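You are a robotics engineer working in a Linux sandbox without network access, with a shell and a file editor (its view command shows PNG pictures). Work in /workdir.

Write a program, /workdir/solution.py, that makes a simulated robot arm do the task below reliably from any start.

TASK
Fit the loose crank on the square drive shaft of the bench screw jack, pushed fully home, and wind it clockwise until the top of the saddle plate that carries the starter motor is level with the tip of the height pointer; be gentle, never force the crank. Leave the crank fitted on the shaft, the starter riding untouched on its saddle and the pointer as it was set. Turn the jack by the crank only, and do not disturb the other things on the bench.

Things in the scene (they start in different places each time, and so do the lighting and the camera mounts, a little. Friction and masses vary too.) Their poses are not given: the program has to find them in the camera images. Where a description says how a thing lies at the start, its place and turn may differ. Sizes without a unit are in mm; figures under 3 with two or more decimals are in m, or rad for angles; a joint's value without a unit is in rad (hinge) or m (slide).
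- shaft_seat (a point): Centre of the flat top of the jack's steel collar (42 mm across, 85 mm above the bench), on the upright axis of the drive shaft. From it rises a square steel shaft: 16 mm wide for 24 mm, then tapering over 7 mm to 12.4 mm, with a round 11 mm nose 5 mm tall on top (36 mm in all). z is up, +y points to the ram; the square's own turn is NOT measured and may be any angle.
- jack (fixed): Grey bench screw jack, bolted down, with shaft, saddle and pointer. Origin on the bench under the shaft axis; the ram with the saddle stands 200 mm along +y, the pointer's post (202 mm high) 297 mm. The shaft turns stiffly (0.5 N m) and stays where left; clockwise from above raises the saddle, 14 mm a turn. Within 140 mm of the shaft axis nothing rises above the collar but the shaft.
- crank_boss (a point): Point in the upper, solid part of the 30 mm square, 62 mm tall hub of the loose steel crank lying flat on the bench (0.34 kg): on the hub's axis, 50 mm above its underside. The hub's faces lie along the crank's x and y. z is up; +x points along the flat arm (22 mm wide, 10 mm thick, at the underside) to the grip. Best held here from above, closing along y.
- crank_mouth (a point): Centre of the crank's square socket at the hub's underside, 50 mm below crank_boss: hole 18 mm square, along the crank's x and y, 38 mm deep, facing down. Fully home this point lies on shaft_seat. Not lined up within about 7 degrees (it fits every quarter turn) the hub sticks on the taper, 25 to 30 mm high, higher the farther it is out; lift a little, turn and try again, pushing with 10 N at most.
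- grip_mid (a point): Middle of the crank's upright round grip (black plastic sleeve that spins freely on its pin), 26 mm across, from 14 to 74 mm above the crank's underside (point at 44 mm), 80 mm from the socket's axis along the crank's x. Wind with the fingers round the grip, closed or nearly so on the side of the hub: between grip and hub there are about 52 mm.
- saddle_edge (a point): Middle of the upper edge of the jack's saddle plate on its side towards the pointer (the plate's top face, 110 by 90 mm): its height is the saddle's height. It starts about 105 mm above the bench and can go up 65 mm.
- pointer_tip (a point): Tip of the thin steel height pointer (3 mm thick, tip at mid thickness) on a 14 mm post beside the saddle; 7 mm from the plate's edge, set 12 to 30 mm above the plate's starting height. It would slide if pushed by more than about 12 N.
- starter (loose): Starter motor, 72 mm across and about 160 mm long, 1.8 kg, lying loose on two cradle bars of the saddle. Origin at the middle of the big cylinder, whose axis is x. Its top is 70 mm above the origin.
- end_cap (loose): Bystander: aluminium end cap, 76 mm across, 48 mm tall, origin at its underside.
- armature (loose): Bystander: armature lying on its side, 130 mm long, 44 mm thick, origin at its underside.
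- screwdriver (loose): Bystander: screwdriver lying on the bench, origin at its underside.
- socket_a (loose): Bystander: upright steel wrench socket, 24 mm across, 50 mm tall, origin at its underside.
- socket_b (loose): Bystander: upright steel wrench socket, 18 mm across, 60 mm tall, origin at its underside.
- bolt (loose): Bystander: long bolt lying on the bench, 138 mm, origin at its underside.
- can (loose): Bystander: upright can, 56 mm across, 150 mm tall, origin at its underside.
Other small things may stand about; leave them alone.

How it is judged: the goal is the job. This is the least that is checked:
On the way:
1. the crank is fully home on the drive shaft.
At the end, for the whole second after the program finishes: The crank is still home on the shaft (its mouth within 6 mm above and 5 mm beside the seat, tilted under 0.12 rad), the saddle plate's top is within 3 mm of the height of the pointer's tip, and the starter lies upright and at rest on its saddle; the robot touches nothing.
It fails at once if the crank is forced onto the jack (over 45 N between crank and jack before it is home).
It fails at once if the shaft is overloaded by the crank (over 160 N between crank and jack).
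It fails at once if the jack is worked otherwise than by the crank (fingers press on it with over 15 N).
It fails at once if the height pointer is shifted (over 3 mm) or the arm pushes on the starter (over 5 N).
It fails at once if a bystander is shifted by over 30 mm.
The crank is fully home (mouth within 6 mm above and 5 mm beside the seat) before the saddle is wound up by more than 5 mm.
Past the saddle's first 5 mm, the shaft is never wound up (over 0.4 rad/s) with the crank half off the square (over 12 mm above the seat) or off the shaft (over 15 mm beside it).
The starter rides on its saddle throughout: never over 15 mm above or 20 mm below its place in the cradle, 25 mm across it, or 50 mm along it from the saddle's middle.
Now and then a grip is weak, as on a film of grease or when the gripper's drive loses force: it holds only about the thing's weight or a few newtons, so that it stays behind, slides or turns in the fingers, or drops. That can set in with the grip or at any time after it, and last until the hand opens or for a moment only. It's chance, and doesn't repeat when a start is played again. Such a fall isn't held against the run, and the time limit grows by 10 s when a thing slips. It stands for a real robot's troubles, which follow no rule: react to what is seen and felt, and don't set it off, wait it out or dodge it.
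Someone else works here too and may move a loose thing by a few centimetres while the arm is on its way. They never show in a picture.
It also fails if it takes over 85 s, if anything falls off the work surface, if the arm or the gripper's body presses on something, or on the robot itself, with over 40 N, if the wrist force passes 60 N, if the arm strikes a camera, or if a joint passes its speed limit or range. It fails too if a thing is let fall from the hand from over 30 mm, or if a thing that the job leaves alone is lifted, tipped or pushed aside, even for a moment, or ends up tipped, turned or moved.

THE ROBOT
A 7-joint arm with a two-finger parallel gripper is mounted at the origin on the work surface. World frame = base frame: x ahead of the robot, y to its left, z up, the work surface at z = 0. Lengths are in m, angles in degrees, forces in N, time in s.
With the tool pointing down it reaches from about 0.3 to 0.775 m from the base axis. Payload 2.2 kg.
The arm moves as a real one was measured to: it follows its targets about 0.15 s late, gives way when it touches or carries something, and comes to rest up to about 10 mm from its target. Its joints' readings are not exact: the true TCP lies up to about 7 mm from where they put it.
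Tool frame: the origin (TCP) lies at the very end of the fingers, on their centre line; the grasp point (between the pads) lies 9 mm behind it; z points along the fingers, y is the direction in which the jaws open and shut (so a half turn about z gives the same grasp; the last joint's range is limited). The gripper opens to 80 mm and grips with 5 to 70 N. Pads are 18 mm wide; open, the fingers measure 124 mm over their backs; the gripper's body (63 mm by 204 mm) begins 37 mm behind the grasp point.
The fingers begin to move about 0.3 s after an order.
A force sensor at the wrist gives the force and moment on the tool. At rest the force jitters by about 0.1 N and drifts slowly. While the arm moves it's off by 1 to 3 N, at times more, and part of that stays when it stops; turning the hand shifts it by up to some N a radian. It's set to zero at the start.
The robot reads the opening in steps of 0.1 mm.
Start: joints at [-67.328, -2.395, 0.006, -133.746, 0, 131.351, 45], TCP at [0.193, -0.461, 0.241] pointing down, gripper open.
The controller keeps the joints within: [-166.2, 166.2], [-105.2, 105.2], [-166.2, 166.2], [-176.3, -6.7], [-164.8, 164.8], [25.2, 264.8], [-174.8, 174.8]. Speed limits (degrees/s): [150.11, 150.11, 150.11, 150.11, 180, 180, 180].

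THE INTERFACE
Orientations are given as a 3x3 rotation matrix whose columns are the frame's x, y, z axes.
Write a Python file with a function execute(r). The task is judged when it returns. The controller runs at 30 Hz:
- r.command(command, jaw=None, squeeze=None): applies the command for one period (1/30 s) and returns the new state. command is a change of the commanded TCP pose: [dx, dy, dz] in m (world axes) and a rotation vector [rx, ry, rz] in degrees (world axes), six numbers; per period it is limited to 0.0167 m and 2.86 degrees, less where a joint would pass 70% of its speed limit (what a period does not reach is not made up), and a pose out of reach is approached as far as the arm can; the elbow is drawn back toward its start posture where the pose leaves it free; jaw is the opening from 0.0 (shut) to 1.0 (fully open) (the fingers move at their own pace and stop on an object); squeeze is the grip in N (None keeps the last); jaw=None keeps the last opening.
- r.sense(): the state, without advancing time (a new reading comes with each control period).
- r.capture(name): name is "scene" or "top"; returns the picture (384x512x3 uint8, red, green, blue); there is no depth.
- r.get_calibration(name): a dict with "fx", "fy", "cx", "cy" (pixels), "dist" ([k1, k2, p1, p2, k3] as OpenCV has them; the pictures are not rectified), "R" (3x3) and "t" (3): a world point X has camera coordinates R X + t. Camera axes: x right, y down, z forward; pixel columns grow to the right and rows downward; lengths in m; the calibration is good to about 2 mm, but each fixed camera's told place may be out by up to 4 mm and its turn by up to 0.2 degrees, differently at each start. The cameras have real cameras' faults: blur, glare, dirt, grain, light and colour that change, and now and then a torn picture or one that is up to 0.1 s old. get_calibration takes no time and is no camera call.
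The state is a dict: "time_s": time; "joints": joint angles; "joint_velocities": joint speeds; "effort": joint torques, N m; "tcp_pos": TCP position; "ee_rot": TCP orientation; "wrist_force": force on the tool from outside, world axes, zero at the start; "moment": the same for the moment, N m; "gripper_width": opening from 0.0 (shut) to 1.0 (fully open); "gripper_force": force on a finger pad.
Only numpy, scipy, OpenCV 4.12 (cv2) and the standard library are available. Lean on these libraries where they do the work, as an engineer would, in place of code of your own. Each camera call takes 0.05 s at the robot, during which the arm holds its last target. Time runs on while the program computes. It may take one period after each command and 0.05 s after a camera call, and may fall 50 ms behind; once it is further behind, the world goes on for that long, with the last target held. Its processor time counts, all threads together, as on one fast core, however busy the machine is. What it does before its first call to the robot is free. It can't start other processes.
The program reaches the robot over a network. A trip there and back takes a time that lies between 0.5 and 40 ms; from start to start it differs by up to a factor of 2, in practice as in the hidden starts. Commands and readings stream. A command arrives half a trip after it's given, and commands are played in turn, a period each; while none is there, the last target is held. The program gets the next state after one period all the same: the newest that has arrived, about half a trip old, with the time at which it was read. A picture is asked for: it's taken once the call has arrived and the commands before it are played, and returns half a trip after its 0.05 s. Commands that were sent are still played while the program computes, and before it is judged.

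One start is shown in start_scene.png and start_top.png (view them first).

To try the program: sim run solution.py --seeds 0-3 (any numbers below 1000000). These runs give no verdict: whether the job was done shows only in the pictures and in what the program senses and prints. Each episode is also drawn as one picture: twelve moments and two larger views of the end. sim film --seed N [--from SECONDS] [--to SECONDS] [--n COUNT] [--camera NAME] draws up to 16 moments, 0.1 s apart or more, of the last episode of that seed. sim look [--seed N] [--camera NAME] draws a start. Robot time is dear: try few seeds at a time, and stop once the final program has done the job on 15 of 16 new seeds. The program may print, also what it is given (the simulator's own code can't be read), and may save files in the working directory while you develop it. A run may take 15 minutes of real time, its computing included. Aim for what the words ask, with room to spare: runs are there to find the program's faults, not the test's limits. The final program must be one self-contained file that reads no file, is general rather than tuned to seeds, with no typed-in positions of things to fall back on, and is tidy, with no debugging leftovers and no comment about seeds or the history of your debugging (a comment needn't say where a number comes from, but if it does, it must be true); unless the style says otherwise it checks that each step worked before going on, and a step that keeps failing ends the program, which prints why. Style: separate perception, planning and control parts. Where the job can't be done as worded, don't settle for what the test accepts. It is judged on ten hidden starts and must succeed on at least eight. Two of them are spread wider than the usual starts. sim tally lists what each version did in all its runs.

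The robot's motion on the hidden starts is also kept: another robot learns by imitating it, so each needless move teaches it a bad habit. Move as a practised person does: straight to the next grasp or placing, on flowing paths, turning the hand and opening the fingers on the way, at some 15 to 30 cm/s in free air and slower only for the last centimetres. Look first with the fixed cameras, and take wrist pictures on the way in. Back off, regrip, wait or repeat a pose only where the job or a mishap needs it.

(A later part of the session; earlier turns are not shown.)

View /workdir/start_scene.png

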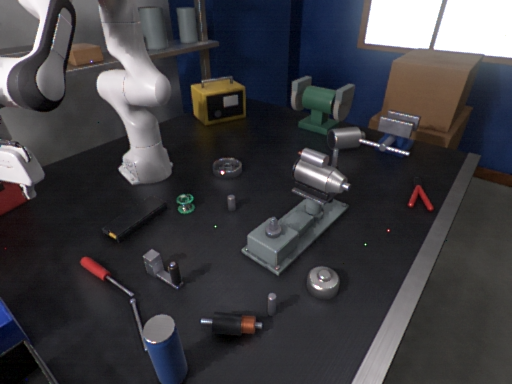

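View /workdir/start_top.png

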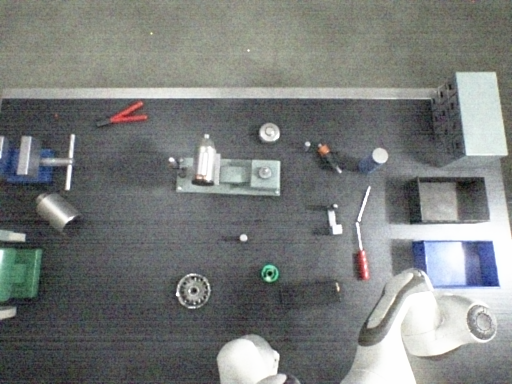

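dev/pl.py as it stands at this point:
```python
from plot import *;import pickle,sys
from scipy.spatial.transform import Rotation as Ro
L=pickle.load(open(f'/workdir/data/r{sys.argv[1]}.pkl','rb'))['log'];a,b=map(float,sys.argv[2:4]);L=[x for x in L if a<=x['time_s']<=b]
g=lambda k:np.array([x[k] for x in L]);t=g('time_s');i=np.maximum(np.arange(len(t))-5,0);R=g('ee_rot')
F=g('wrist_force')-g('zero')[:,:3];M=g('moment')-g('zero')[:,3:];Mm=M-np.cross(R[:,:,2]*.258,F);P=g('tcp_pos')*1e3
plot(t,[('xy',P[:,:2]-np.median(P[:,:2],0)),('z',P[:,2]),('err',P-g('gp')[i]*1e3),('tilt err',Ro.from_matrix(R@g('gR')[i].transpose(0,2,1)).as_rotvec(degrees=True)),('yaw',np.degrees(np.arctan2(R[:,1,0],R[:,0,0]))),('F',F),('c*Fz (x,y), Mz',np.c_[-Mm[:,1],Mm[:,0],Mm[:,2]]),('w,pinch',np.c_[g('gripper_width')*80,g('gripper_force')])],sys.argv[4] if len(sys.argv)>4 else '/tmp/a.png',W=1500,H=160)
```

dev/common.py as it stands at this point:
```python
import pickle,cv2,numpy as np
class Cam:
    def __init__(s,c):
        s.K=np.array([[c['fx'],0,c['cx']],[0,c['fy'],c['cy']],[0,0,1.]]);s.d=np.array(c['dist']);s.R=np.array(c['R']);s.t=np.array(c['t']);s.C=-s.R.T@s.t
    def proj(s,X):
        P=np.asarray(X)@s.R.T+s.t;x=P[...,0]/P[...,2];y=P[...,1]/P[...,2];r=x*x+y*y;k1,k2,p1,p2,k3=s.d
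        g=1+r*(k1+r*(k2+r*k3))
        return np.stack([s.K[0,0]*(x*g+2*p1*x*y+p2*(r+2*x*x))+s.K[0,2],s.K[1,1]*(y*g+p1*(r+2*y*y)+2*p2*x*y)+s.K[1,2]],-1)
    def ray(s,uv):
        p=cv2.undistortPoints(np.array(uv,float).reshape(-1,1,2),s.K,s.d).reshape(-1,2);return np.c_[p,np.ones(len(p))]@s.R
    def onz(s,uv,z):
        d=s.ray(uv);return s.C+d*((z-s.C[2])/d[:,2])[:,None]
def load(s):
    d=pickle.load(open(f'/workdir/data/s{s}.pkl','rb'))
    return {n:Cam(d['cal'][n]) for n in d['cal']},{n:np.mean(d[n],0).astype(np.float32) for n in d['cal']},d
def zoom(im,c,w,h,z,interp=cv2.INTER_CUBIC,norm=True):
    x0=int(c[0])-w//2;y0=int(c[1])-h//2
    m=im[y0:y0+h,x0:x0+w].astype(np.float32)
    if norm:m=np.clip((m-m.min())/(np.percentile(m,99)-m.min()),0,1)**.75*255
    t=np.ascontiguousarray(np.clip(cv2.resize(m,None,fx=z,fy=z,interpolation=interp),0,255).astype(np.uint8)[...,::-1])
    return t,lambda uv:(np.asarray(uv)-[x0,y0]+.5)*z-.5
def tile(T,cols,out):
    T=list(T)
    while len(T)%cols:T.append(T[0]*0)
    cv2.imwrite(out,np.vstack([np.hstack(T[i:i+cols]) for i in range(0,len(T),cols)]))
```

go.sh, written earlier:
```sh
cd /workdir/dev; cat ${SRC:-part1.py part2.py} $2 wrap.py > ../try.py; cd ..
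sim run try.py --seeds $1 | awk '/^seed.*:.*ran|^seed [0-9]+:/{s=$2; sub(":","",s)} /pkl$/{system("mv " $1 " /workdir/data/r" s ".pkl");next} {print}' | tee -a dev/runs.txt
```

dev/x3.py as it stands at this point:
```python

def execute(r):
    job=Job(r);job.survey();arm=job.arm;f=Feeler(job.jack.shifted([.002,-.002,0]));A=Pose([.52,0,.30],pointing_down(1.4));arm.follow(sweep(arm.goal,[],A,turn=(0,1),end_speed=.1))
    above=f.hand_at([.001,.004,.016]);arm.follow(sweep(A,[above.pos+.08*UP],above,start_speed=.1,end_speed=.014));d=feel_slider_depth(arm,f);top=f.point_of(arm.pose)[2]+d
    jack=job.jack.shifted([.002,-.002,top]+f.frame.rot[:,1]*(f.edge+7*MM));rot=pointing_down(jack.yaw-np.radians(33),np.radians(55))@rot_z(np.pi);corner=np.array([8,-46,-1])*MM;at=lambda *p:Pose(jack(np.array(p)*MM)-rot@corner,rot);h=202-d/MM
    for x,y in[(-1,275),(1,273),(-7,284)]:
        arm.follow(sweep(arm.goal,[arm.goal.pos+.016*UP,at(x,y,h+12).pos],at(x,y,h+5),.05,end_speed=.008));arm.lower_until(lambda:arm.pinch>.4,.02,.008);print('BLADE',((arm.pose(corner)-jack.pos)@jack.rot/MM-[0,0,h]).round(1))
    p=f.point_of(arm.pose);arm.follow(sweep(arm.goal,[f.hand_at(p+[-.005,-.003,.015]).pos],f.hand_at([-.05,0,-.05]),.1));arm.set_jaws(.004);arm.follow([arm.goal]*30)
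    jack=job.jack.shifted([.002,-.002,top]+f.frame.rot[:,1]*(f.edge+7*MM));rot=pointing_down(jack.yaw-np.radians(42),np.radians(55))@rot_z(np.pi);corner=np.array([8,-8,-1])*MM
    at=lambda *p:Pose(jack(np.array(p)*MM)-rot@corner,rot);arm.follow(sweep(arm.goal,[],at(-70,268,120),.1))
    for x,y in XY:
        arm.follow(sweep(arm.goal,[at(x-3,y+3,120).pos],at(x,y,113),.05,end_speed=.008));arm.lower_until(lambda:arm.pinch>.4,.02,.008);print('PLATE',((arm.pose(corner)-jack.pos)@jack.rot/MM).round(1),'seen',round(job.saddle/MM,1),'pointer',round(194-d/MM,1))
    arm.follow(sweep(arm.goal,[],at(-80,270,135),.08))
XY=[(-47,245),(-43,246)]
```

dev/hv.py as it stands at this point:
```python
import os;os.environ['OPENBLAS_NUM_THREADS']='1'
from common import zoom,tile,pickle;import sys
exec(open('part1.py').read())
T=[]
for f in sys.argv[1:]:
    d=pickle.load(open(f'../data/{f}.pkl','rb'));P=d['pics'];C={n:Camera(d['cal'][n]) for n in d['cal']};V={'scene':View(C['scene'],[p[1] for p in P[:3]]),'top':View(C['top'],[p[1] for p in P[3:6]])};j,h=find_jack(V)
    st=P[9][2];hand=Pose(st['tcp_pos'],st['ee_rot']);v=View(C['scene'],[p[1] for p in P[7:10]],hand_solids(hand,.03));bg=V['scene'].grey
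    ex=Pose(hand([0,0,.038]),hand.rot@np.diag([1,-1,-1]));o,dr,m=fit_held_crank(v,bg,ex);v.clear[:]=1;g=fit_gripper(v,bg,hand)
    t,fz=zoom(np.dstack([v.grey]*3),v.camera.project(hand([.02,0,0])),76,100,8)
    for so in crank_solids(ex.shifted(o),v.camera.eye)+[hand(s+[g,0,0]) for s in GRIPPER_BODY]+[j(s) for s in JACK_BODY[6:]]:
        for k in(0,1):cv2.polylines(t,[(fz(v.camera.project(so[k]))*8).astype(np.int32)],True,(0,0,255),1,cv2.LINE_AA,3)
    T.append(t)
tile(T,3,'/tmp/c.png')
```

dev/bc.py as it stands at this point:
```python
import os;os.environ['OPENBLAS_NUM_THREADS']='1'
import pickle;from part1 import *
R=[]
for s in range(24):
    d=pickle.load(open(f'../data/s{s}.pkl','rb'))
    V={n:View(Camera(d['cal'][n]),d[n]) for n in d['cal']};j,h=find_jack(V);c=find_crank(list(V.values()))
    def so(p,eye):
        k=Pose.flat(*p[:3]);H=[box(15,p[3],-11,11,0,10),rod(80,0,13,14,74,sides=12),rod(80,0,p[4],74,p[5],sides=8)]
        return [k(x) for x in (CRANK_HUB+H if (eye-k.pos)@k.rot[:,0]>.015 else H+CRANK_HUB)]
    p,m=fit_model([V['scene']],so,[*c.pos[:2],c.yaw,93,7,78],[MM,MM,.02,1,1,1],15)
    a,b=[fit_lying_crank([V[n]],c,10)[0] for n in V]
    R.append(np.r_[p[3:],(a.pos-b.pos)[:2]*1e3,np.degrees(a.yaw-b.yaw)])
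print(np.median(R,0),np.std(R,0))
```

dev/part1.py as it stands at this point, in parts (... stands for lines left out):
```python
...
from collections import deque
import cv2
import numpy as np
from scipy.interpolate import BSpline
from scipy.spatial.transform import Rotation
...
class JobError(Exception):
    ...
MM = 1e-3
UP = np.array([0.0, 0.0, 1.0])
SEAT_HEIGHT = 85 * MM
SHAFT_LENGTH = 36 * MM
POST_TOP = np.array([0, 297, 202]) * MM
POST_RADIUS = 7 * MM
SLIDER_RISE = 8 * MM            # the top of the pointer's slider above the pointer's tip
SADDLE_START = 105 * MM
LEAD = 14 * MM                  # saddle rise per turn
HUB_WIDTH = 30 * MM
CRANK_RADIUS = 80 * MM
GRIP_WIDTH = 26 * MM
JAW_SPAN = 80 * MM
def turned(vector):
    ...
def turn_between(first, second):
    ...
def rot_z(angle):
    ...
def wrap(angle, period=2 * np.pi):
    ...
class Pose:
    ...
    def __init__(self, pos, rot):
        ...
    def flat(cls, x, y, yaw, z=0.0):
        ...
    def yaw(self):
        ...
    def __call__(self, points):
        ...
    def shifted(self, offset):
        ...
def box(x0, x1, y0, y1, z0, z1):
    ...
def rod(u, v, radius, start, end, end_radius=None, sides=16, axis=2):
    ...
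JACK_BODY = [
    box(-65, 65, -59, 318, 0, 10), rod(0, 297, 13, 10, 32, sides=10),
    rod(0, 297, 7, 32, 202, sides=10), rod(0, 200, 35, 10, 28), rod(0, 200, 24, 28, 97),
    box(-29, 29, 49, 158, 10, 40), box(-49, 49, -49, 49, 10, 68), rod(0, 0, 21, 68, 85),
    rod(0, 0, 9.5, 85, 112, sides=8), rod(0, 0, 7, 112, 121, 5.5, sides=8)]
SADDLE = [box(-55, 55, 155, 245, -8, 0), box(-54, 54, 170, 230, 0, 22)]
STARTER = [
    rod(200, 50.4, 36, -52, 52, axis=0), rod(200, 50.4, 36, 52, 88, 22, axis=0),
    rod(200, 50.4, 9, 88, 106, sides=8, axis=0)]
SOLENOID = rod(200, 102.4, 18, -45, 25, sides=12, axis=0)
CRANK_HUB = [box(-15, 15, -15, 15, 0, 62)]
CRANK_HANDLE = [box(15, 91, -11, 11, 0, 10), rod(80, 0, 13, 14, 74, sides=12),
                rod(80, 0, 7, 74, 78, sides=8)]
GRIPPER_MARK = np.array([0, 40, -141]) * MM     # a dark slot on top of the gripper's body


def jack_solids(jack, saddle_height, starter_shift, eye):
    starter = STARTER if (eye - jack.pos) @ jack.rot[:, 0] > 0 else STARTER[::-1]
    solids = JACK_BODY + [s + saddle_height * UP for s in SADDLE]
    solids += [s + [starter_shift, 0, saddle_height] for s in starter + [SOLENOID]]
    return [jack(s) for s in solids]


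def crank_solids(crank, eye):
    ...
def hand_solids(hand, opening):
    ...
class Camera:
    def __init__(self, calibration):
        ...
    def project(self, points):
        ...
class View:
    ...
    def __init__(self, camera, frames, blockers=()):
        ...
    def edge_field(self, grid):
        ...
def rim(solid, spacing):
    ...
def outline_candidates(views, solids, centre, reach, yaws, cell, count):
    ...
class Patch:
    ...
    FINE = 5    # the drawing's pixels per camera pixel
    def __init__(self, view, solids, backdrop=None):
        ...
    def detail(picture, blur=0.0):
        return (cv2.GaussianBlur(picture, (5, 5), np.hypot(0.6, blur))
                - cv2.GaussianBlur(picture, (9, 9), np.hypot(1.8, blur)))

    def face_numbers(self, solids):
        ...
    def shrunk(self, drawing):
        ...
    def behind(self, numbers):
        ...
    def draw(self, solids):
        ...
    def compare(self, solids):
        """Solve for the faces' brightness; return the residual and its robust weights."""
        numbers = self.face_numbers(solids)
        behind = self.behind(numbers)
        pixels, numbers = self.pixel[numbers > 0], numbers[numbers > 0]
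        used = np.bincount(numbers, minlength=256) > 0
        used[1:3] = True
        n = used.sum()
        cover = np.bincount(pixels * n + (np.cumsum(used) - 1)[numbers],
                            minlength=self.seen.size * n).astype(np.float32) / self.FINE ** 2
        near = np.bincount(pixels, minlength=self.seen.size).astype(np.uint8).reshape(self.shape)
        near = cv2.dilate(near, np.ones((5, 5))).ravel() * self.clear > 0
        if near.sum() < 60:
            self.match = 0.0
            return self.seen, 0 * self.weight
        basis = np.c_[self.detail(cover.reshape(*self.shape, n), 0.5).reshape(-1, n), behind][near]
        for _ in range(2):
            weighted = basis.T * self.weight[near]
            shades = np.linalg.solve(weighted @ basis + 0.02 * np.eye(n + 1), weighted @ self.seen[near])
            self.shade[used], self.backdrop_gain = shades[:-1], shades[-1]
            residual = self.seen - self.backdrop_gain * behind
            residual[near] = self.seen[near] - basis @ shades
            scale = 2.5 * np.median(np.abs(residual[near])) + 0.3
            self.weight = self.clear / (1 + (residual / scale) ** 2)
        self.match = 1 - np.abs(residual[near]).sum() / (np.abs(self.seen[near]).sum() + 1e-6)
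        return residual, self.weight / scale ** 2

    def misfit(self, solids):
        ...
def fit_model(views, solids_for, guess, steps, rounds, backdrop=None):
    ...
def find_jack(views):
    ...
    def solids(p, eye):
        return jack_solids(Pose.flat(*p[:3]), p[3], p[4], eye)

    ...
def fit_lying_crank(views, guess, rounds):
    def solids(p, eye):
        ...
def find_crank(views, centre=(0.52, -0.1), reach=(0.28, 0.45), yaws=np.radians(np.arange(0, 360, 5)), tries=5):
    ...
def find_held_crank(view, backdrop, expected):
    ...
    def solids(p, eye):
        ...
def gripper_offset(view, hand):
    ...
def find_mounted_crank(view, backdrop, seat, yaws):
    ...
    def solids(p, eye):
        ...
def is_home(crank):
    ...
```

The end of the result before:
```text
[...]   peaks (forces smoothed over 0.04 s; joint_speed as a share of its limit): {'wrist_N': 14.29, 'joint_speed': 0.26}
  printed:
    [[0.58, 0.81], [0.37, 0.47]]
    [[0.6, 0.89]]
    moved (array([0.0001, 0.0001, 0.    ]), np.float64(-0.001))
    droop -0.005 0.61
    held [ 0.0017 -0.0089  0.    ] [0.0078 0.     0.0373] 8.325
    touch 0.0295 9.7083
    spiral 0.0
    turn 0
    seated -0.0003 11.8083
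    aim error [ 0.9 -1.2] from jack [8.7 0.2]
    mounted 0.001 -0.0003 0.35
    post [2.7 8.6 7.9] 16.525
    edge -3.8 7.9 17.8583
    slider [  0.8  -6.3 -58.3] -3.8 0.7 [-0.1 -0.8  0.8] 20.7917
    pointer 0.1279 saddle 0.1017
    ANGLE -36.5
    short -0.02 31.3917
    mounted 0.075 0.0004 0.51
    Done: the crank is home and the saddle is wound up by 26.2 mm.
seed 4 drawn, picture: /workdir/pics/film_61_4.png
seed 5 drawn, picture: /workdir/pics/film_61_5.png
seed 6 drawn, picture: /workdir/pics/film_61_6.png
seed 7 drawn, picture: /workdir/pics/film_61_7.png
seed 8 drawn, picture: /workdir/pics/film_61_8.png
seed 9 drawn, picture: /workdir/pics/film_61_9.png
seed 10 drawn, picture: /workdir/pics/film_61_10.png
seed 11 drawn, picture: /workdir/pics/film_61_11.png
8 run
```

```bash
cd /workdir/dev; for s in 4 5 6 7 8 9 11; do cp ../data/r$s.pkl ../data/k/a$s.pkl; done; ls ../data/*.pkl | grep -v '/s[0-9]'; python3 - <<'E'
s=open('x3.py').read()
s=s[:s.index("    jack=job.jack.shifted")]+'''    e=f.edge;p=f.point_of(arm.pose);arm.follow(sweep(arm.goal,[],f.hand_at([0,e-.004,top+.012]),.08))
    for l in(7,13,16,19,22):
        arm.follow(sweep(arm.goal,[arm.goal.pos+.012*UP,f.hand_at([0,e+l*MM,top+.014]).pos],f.hand_at([0,e+l*MM,top+.006]),.04,end_speed=.008));arm.lower_until(lambda:arm.pinch>.4,.018,.008);print('TOP',((f.point_of(arm.pose)-[0,e,top])/MM).round(1))
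    arm.follow(sweep(arm.goal,[],arm.goal.shifted(.05*UP)))
'''
open('x4.py','w').write(s)
E
bash go.sh 18 x4.py; python3 pl.py 6 8.5 19.5 /tmp/a.png; python3 pl.py 9 9 15.5 /tmp/b.png
```

View /tmp/a.png

View /tmp/b.png

```text
../data/h1.pkl
../data/h2.pkl
../data/h3.pkl
../data/map0.pkl
../data/r0.pkl
../data/r1.pkl
../data/r11.pkl
../data/r16.pkl
../data/r18.pkl
../data/r2.pkl
../data/r3.pkl
../data/r4.pkl
../data/r5.pkl
../data/r6.pkl
../data/r7.pkl
../data/r8.pkl
../data/r9.pkl
seed 18: stopped at 1.72 s: the program stopped with an error, or used up its computing time (1.72 s, 1.08 s of it while the program computed)
  peaks (forces smoothed over 0.04 s; joint_speed as a share of its limit): {'wrist_N': 0.09, 'joint_speed': 0.0}
  printed:
    Traceback (most recent call last):
      File "/workdir/try.py", line 1094, in execute
        try: _exec(_R(r))
             ~~~~~^^^^^^^
      File "/workdir/try.py", line 1073, in execute
        job=Job(r);job.survey();arm=job.arm;f=Feeler(job.jack.shifted([.002,-.002,0]));A=Pose([.52,0,.30],pointing_down(1.4));arm.follow(sweep(arm.goal,[],A,turn=(0,1),end_speed=.1))
                   ^^^^^^^^^^
    AttributeError: 'Job' object has no attribute 'survey'
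    [[0.44, 0.84], [0.31, 0.54]]
1 run
```

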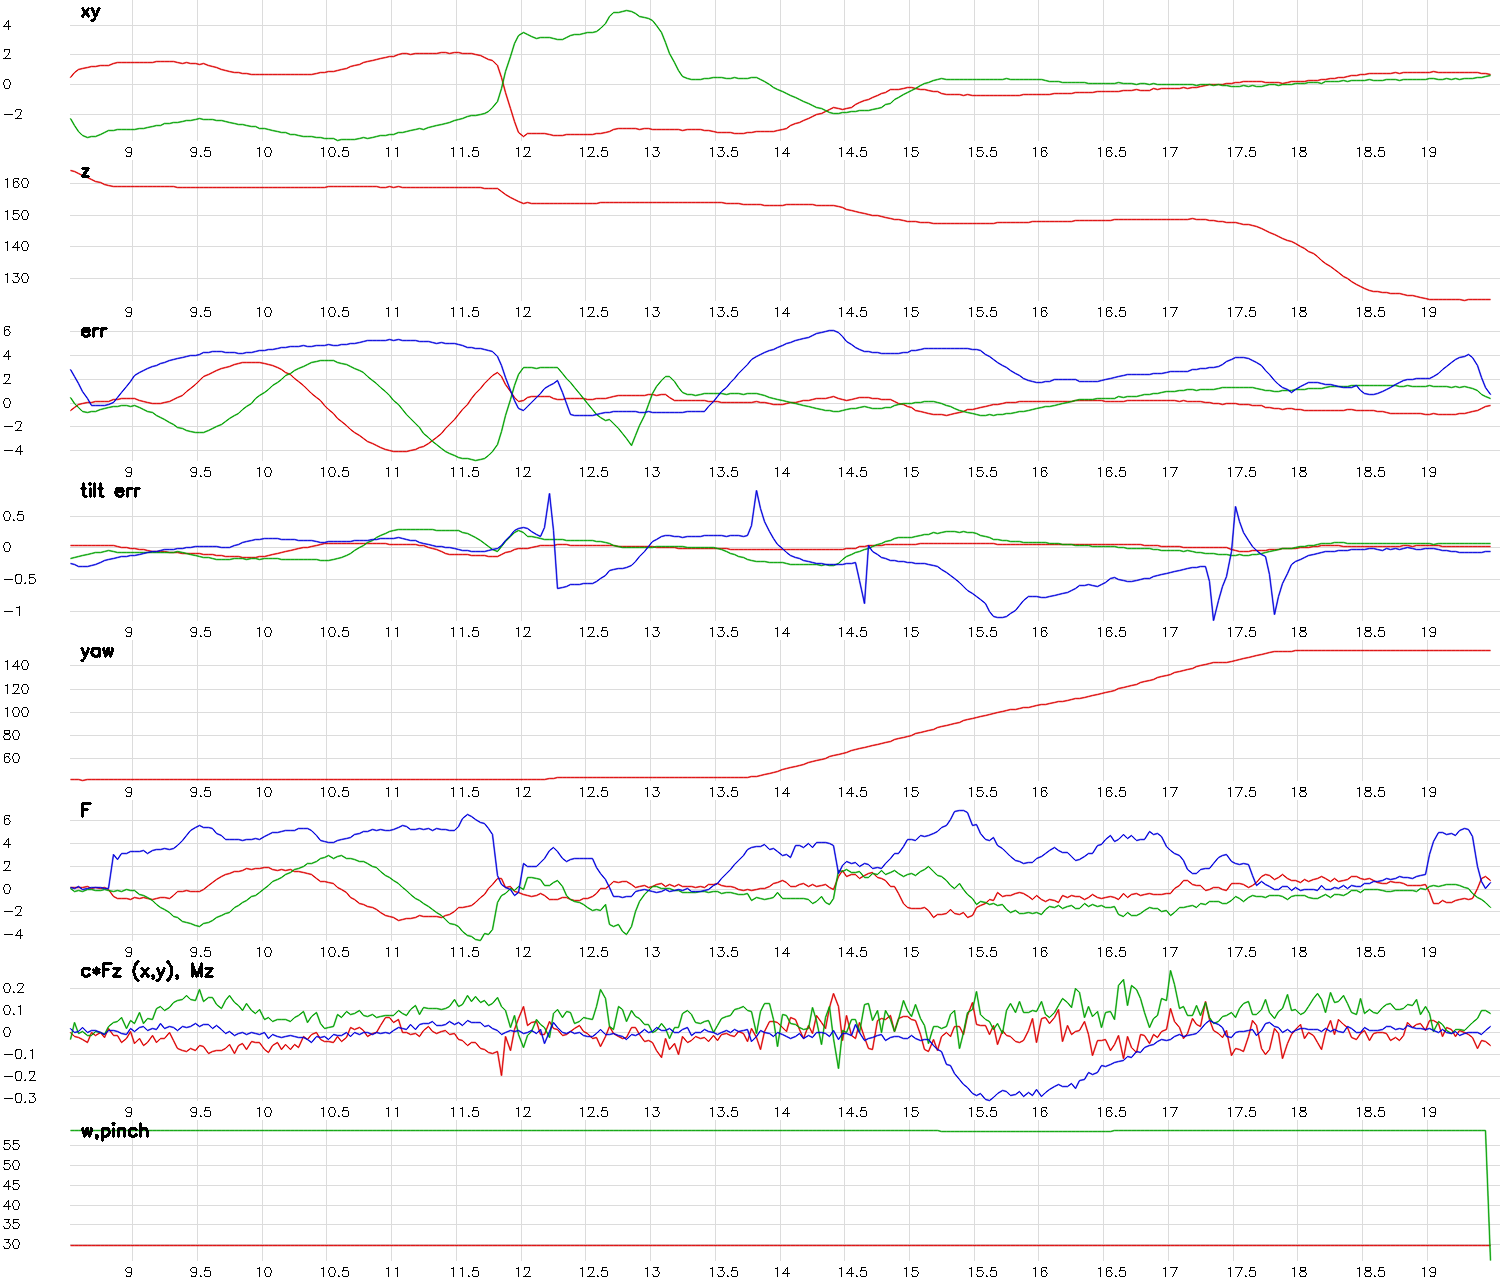

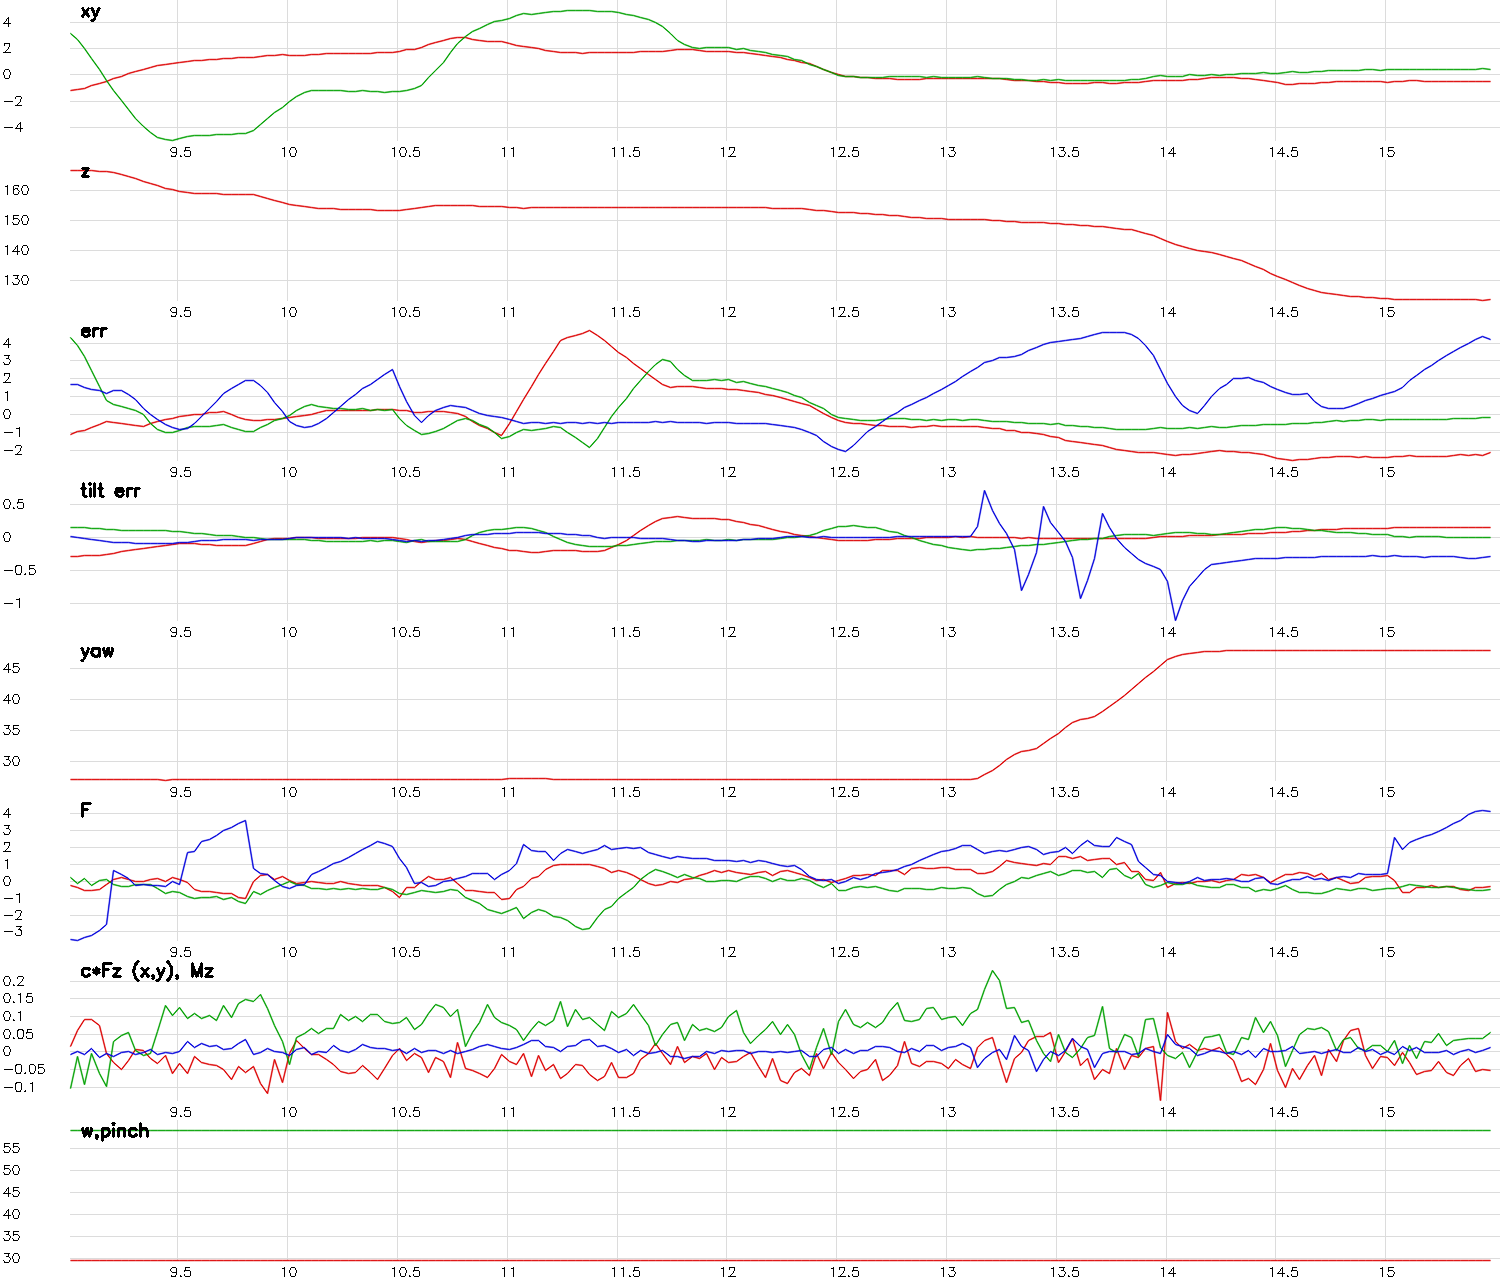

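```bash
cd /workdir/dev; sed -i 's/job.survey();//' x3.py x4.py; bash go.sh 18 x4.py; cat > hv.py <<'E'
import os;os.environ['OPENBLAS_NUM_THREADS']='1'
from common import zoom,tile,pickle;import sys,glob,re
exec(re.sub(r'.*#DBG\n','',open('part1.py').read()))
np.set_printoptions(precision=1,suppress=True,linewidth=170)
def case(f):
    d=pickle.load(open(f,'rb'));P=d['pics'];C={n:Camera(d['cal'][n]) for n in d['cal']};V={n:View(C[n],[p[1] for p in P if p[0]==n and p[2]['time_s']<1.2]) for n in C};j,h=find_jack(V)
    k=[p for p in P if p[2]['gripper_force']>20];k=[p for p in k if p[2]['time_s']>k[-1][2]['time_s']-1];st=k[-1][2];hand=Pose(st['tcp_pos'],st['ee_rot']);v=View(C['scene'],[p[1] for p in k],hand_solids(hand,.03))
    L=d['log'];i=[i for i,x in enumerate(L) if x['gripper_force']<20 and x['time_s']<st['time_s']][-1];hold=L[i+4]['tcp_pos'][2]
    T=[x for x in L if st['time_s']<x['time_s'] and x['gripper_force']>20 and x['gripper_width']>.34 and .018<x['tcp_pos'][2]-hold-.085<.0285]
    A=np.vstack([np.c_[np.eye(2),hand.rot[:2,0]-x['ee_rot'][:2,0]] for x in T]+[[0,0,.5]]);b=np.concatenate([(x['tcp_pos']+x['ee_rot'][:,2]*hold-j.pos)[:2] for x in T]+[[0]]);x=np.linalg.lstsq(A,b)[0]
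    return dict(name=f[-7:-4],v=v,V=V,bg=V['scene'].grey,hand=hand,j=j,ex=Pose(hand([0,0,hold]),hand.rot@np.diag([1,-1,-1])),true=-np.r_[x[:2],0],e=x[2],turn=np.ptp([np.arctan2(t['ee_rot'][1,0],t['ee_rot'][0,0]) for t in T]),L=L,hold=hold)
if __name__=='__main__':
  T=[]
  for f in sorted(glob.glob('../data/k/a*.pkl')):
    c=case(f);v=c['v'];o=find_held_crank(v,c['bg'],c['ex']);R=c['hand'].rot;print(c['name'],'true',(c['true']@R/MM)[:2],'fit',(o@R/MM)[:2],'e %.1f turn %.1f slot %.1f'%(c['e']/MM,c['turn'],gripper_offset(v,c['hand'])/MM))
    t,fz=zoom(np.dstack([np.minimum(v.grey,150)]*3),v.camera.project(c['hand']([.035,0,.02])),58,58,8)
    for so in crank_solids(c['ex'].shifted(c['true']),v.camera.eye)+[c['j'](s) for s in JACK_BODY[7:8]]:
        for k in(0,1):cv2.polylines(t,[(fz(v.camera.project(so[k]))*8).astype(np.int32)],True,(0,0,255),1,cv2.LINE_AA,3)
    T.append(t)
  tile(T,4,'/tmp/c.png')
E
python3 hv.py; cat > wl.py <<'E'
import pickle,sys,numpy as np
np.set_printoptions(precision=2,suppress=True)
for s in sys.argv[1:]:
    L=pickle.load(open(f'/workdir/data/r{s}.pkl','rb'))['log'];W=[x for x in L if x['gripper_force']>20 and .27<x['gripper_width']<.34];g=lambda k:np.array([x[k] for x in W]);P=g('tcp_pos')
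    c=np.linalg.lstsq(np.c_[2*P[:,:2],np.ones(len(P))],(P[:,:2]**2).sum(1))[0];F=g('wrist_force')-g('zero')[:,:3];M=g('moment')-g('zero')[:,3:];r=P-g('ee_rot')[:,:,2]*.2192-np.r_[c[:2],.099];Ms=M+np.cross(r,F)
    k=np.ones(5)/5;Ms=np.array([np.convolve(m,k,'same') for m in Ms.T]).T;u=(P[:,:2]-c[:2])/.08
    H=[x for x in L if x['gripper_force']>20 and x['gripper_width']>.34 and .128<x['tcp_pos'][2]<.157]
    print(s,'torque',np.percentile(Ms[:,2],[50,100]),'tilt',np.percentile(np.hypot(*Ms[:,:2].T),[50,100]),'Fz',np.percentile(F[:,2],[0,50,100]),'Fr',np.percentile((F[:,:2]*u).sum(1),[0,100]),'z',np.ptp(P[:,2]*1e3).round(1),'fit Mz %.2f Fz %.1f'%(max(abs(x['moment'][2]-x['zero'][5]) for x in H),max(x['wrist_force'][2]-x['zero'][2] for x in H)))
E
python3 wl.py 4 5 6 7 8 9 11
```

View /tmp/c.png

```text
seed 18: ran (25.8 s, 0.97 s of it while the program computed)
  peaks (forces smoothed over 0.04 s; joint_speed as a share of its limit): {'wrist_N': 4.41, 'joint_speed': 0.33}
  printed:
    [[0.44, 0.84], [0.31, 0.54]]
    post [-0.4  4.2  8.2] 8.1333
    edge -3.3 8.5 9.4333
    slider [  0.7  -5.7 -64.4] -3.3 0.9 [-0.2 -1.2  1. ] 12.8667
    TOP [-0.7  5.6  0.1]
    TOP [ 0.8 12.7  0.1]
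    TOP [-0.5 14.6 -1. ]
    TOP [ 0.2 18.5 -0.9]
    TOP [ 0.5 21.5 -1. ]
seed 18 drawn, picture: /workdir/pics/film_63_18.png
1 run
/a0 true [ 3.9 -4.5] fit [  4.4 -10.3] e 0.8 turn 1.0 slot -0.7
/a1 true [-1.4 -5.5] fit [-3.4 -4.8] e 0.4 turn 1.1 slot -3.9
a11 true [ 1.4 -5.8] fit [ 1.7 -8.9] e -0.0 turn 0.0 slot -6.2
/a2 true [-3.2 -2.5] fit [-2.6 -5.7] e -5.8 turn 1.0 slot 0.6
/a3 true [-1.  -0.7] fit [ 0.1 -4.9] e 0.2 turn 0.5 slot -1.9
/a4 true [-0.6 -4.6] fit [  1. -10.] e -0.0 turn 0.0 slot -4.9
/a5 true [-5.5 -1.1] fit [-5.7  1.1] e 0.0 turn 0.0 slot -3.9
/a6 true [ 0.3 -3.6] fit [ 0.4 -9.7] e 0.7 turn 1.5 slot -4.1
/a7 true [-0.  -3.8] fit [ 1.2 -8.9] e 0.6 turn 0.2 slot -2.7
/a8 true [3.  3.4] fit [1.8 6.7] e 0.3 turn 0.1 slot -1.0
/a9 true [ 0.1 -3.7] fit [  0.5 -10.1] e -0.4 turn 0.3 slot 0.4
4 torque [0.63 0.73] tilt [0.38 0.69] Fz [-3.75  1.76  8.53] Fr [-1.46 10.61] z 2.5 fit Mz 0.03 Fz 1.0
5 torque [0.63 0.74] tilt [0.4  0.92] Fz [-2.83  1.57  7.19] Fr [-2.92  8.27] z 4.2 fit Mz 0.03 Fz 0.6
6 torque [0.62 0.74] tilt [0.44 0.96] Fz [-1.61  2.66  7.61] Fr [-1.31 11.47] z 6.3 fit Mz 0.30 Fz 7.0
7 torque [0.63 0.75] tilt [0.38 0.75] Fz [-2.76  1.68  9.41] Fr [-1.97 11.44] z 2.5 fit Mz 0.06 Fz 3.8
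8 torque [0.65 0.74] tilt [0.47 0.86] Fz [-3.25  1.53  7.14] Fr [-2.01  8.18] z 3.2 fit Mz 0.05 Fz 4.8
9 torque [0.65 0.77] tilt [0.45 0.89] Fz [-3.53  1.35 10.34] Fr [-1.64 13.38] z 3.0 fit Mz 0.06 Fz 2.6
11 torque [0.64 0.71] tilt [0.52 0.82] Fz [-1.8   2.09  8.61] Fr [-1.5   9.78] z 3.8 fit Mz 0.03 Fz 1.6
```

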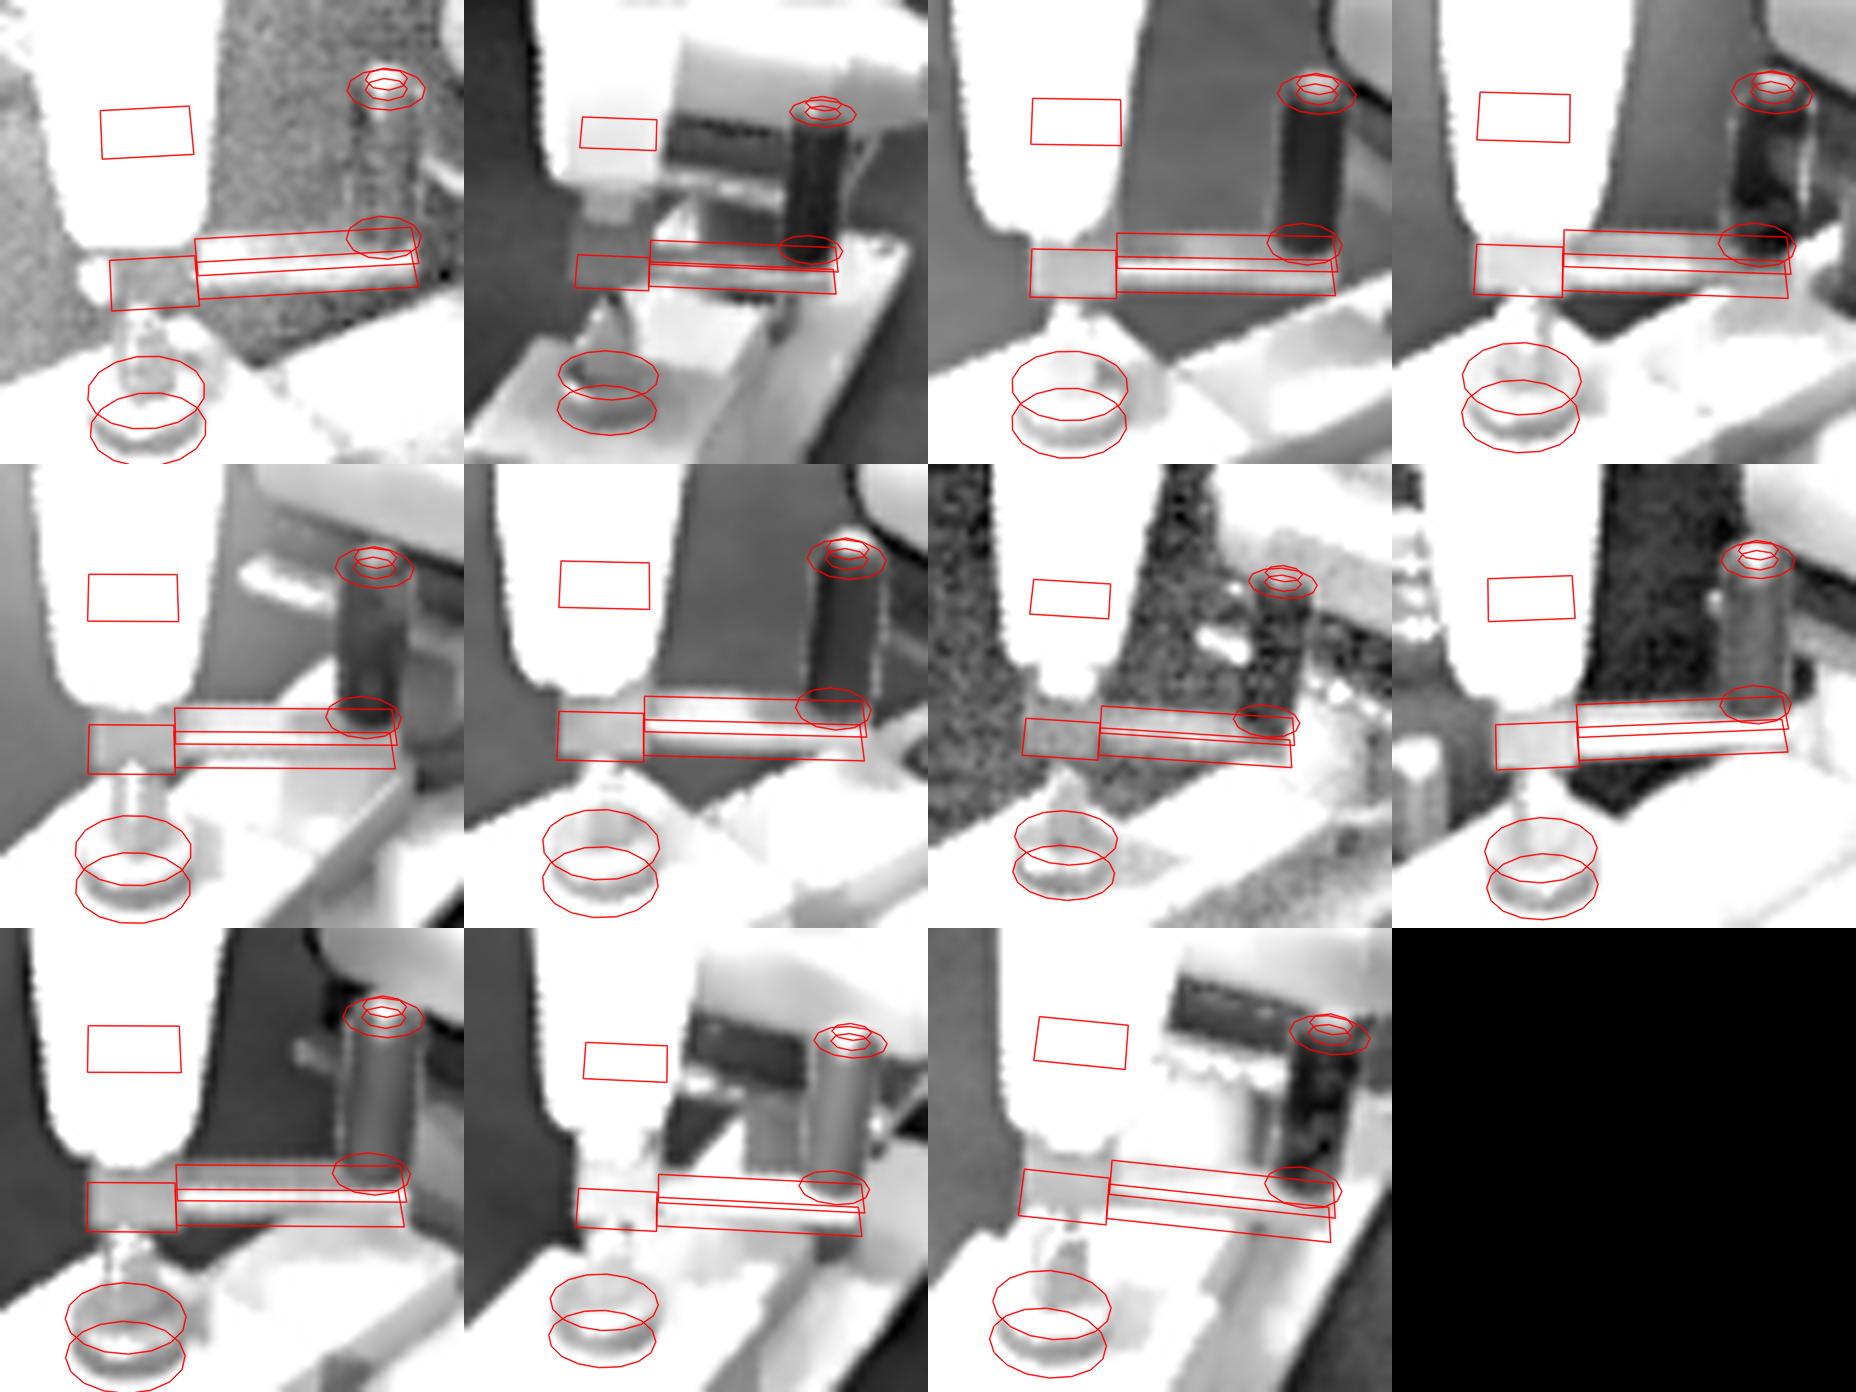

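```bash
cd /workdir/dev; cat > tune.py <<'E'
import os;os.environ['OPENBLAS_NUM_THREADS']='1'
import hv,glob,re,pickle,numpy as np,copy,itertools
from multiprocessing import Pool
SRC=re.sub(r'.*#DBG\n','',open('part1.py').read())
C={int(re.findall(r'\d+',f)[0]):hv.case(f) for f in sorted(glob.glob('../data/k/a*.pkl'))}
H={0:103,1:102.8,2:102.3,3:103.7,4:104.2,5:104.6,6:103.5,7:103.9,8:101.4,9:101.1,10:102.5,11:104.5,16:100.9,18:103.1}
for s in H:
    if s not in C:
        d=pickle.load(open(f'../data/s{s}.pkl','rb'));V={n:hv.View(hv.Camera(d['cal'][n]),d[n]) for n in d['cal']};C[s]=dict(V=V,j=hv.find_jack(V)[0])
def work(a):
    geo,lo,hi,ridge,gam=a;n={};exec(SRC.replace('hypot(0.6,',f'hypot({lo},').replace('(5, 5), np.hypot','(7, 7), np.hypot').replace('(9, 9), np.hypot(1.8',f'(15, 15), np.hypot({hi}').replace('0.02 * np.eye',f'{ridge} * np.eye'),n);box,rod,Pose,fit=n['box'],n['rod'],n['Pose'],n['fit_model'];B=n['JACK_BODY'];MM=1e-3
    if geo:B[:8]=[box(-65,65,-60,317,geo-1,12),rod(0,297,13,12,32,sides=10),B[2],rod(0,200,36,12,31),rod(0,200,24,31,97),box(-28.5,28.5,49,157,12,44),box(-48.5,48.5,-48.5,48.5,12,70),rod(0,0,21,71,85)]
    def G(v):v=copy.copy(v);v.grey=(110*(v.grey/110)**gam).astype(np.float32);return v
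    D=[];S=[]
    for s,c in C.items():
        v=G(c['V']['scene']);j=c['j'];p,_=fit([v],lambda p,e:n['jack_solids'](Pose.flat(*p[:3]),p[3],p[4],e),[*j.pos[:2],j.yaw,.106,0],[MM,MM,.004,MM,2*MM],12);S.append(p[3]/MM-H[s])
        if 'v' in c:
            w=G(c['v']);o=n['find_held_crank'](w,v.grey,c['ex']);o=np.zeros(3) if o is None else o;R=c['hand'].rot
            D.append(((o-np.r_[p[:2]-j.pos[:2],0]-c['true'])@R/MM)[:2])
    D=np.array(D);return a,'aim',D.mean(0),D.std(0),'saddle %.1f %.2f'%(np.mean(S),np.std(S)),D[:,1]
if __name__=='__main__':
  print(list(C))
  with Pool(4) as P:
    for r in P.imap(work,[(g,lo,hi,ri,ga) for g in(0,1,4) for lo,hi in((.6,1.8),(1,3)) for ri in(.02,.2) for ga in(1,2)]):print(*r)
E
time python3 tune.py
```

```text
[0, 1, 11, 2, 3, 4, 5, 6, 7, 8, 9, 10, 16, 18]
(0, 0.6, 1.8, 0.02, 1) aim [-0.  -2.6] [0.9 3. ] saddle 3.9 1.32 [-5.   0.3 -3.  -2.6 -4.5 -4.1  2.5 -4.9 -4.3  2.9 -6.4]
(0, 0.6, 1.8, 0.02, 2) aim [ 0.6 -3. ] [1.6 4. ] saddle 4.3 0.93 [-6.5  0.3  4.2 -4.4 -4.1 -2.1 -0.4 -9.3 -6.5  2.5 -6.1]
(0, 0.6, 1.8, 0.2, 1) aim [ 0.2 -3.5] [1.4 3.8] saddle 4.3 1.45 [-5.8  1.6 -4.9 -4.  -4.3 -8.2  2.5 -6.2 -6.   3.  -6.2]
(0, 0.6, 1.8, 0.2, 2) aim [ 0.5 -3.3] [1.6 4.4] saddle 4.5 1.53 [-7.1  0.8  4.6 -4.9 -3.4 -6.2 -0.9 -9.7 -6.3  3.3 -6.1]
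(0, 1, 3, 0.02, 1) aim [-0.2 -3.6] [1.7 3. ] saddle 3.8 1.40 [-6.2 -0.2 -2.4 -0.9 -3.6 -2.1  1.5 -6.  -4.  -8.5 -7. ]
(0, 1, 3, 0.02, 2) aim [ 0.7 -3.6] [1.6 4. ] saddle 4.5 1.55 [ -7.   -0.2  -1.2  -3.9  -2.9  -2.6   1.7 -11.2  -7.8   2.3  -6.9]
(0, 1, 3, 0.2, 1) aim [-0.1 -2.2] [3.1 4.5] saddle 4.1 1.46 [ 7.8  0.4 -3.2 -1.9 -3.9 -5.2  0.7 -9.2 -4.6  1.6 -6.8]
(0, 1, 3, 0.2, 2) aim [ 0.6 -4.1] [1.7 4.1] saddle 4.8 1.81 [ -7.5   0.1  -1.4  -4.4  -2.7  -4.7  -0.  -11.4  -9.    2.4  -6.9]
(1, 0.6, 1.8, 0.02, 1) aim [ 0.2 -5.6] [0.9 2.7] saddle 5.3 1.01 [-7.7 -2.5 -5.3 -4.9 -6.3 -7.3 -2.8 -9.3 -7.5 -0.  -8. ]
(1, 0.6, 1.8, 0.02, 2) aim [ 0.4 -5.1] [1.6 4. ] saddle 5.1 1.08 [ -8.8  -2.5   2.6  -5.9  -5.7  -5.6  -3.5 -11.6  -8.4   0.7  -7.7]
(1, 0.6, 1.8, 0.2, 1) aim [ 0.1 -6.5] [1.4 3.6] saddle 5.7 1.19 [ -9.3  -1.3  -6.9  -6.8  -6.2  -9.8  -3.9 -11.8  -8.8   0.8  -7.6]
(1, 0.6, 1.8, 0.2, 2) aim [ 0.2 -5.4] [1.6 4.4] saddle 5.3 1.68 [ -9.5  -2.    3.   -6.5  -5.1  -8.4  -3.8 -12.   -8.3   1.3  -7.5]
(1, 1, 3, 0.02, 1) aim [ 0.2 -6.9] [1.6 2.5] saddle 5.5 0.87 [ -8.5  -2.5  -5.1  -5.5  -5.9  -6.3  -4.1 -10.   -8.9 -10.8  -8.6]
(1, 1, 3, 0.02, 2) aim [ 0.8 -6.2] [1.6 3.7] saddle 5.5 1.38 [ -9.7  -2.9  -3.7  -6.4  -4.4  -6.1  -3.7 -13.2 -10.1   0.3  -8.4]
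(1, 1, 3, 0.2, 1) aim [ 0.3 -5.7] [2.9 4.8] saddle 5.9 1.12 [  4.6  -2.3  -6.4  -6.7  -6.1  -9.8  -3.3 -13.5  -9.7  -0.6  -8.6]
(1, 1, 3, 0.2, 2) aim [ 0.6 -6.6] [1.7 4. ] saddle 6.0 1.78 [-10.1  -2.8  -3.9  -7.   -4.5  -8.7  -3.4 -13.7 -11.2   0.6  -8.4]
(4, 0.6, 1.8, 0.02, 1) aim [-0.3 -4.1] [0.9 2.7] saddle 4.6 1.12 [-6.5 -2.2 -5.1 -3.5 -6.1 -1.1 -1.2 -7.4 -4.3  0.5 -7.8]
(4, 0.6, 1.8, 0.02, 2) aim [ 0.3 -4.9] [1.5 3.9] saddle 5.0 1.01 [ -8.3  -2.4   2.6  -5.8  -5.9  -4.8  -3.  -10.9  -8.2   0.7  -7.7]
(4, 0.6, 1.8, 0.2, 1) aim [-0.  -5.3] [1.5 3.2] saddle 5.2 1.21 [-7.1 -0.9 -6.6 -4.7 -6.1 -8.  -1.5 -9.1 -8.   1.  -7.7]
(4, 0.6, 1.8, 0.2, 2) aim [ 0.2 -5.2] [1.6 4.2] saddle 5.3 1.60 [ -8.9  -1.9   2.8  -6.5  -5.3  -8.   -3.5 -11.6  -8.2   1.2  -7.6]
(4, 1, 3, 0.02, 1) aim [-0.1 -5.7] [1.5 2.1] saddle 4.8 1.11 [-7.3 -2.7 -4.8 -4.  -5.1 -3.9 -2.7 -8.2 -6.9 -8.5 -8.4]
(4, 1, 3, 0.02, 2) aim [ 0.5 -5.8] [1.6 3.6] saddle 5.2 1.33 [ -8.9  -2.5  -3.2  -5.9  -4.4  -4.6  -3.5 -12.8  -9.4   0.1  -8.4]
(4, 1, 3, 0.2, 1) aim [ 0.1 -4.8] [2.9 4.5] saddle 5.5 1.34 [  6.1  -2.3  -6.1  -5.4  -5.6  -7.9  -2.9 -10.8  -8.6  -0.5  -8.7]
(4, 1, 3, 0.2, 2) aim [ 0.4 -6.4] [1.7 3.9] saddle 6.0 1.82 [ -9.6  -2.6  -4.   -6.1  -4.5  -7.8  -3.3 -13.6 -10.9   0.2  -8.5]

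real	1m17.774s
user	4m1.043s
sys	0m1.263s
```

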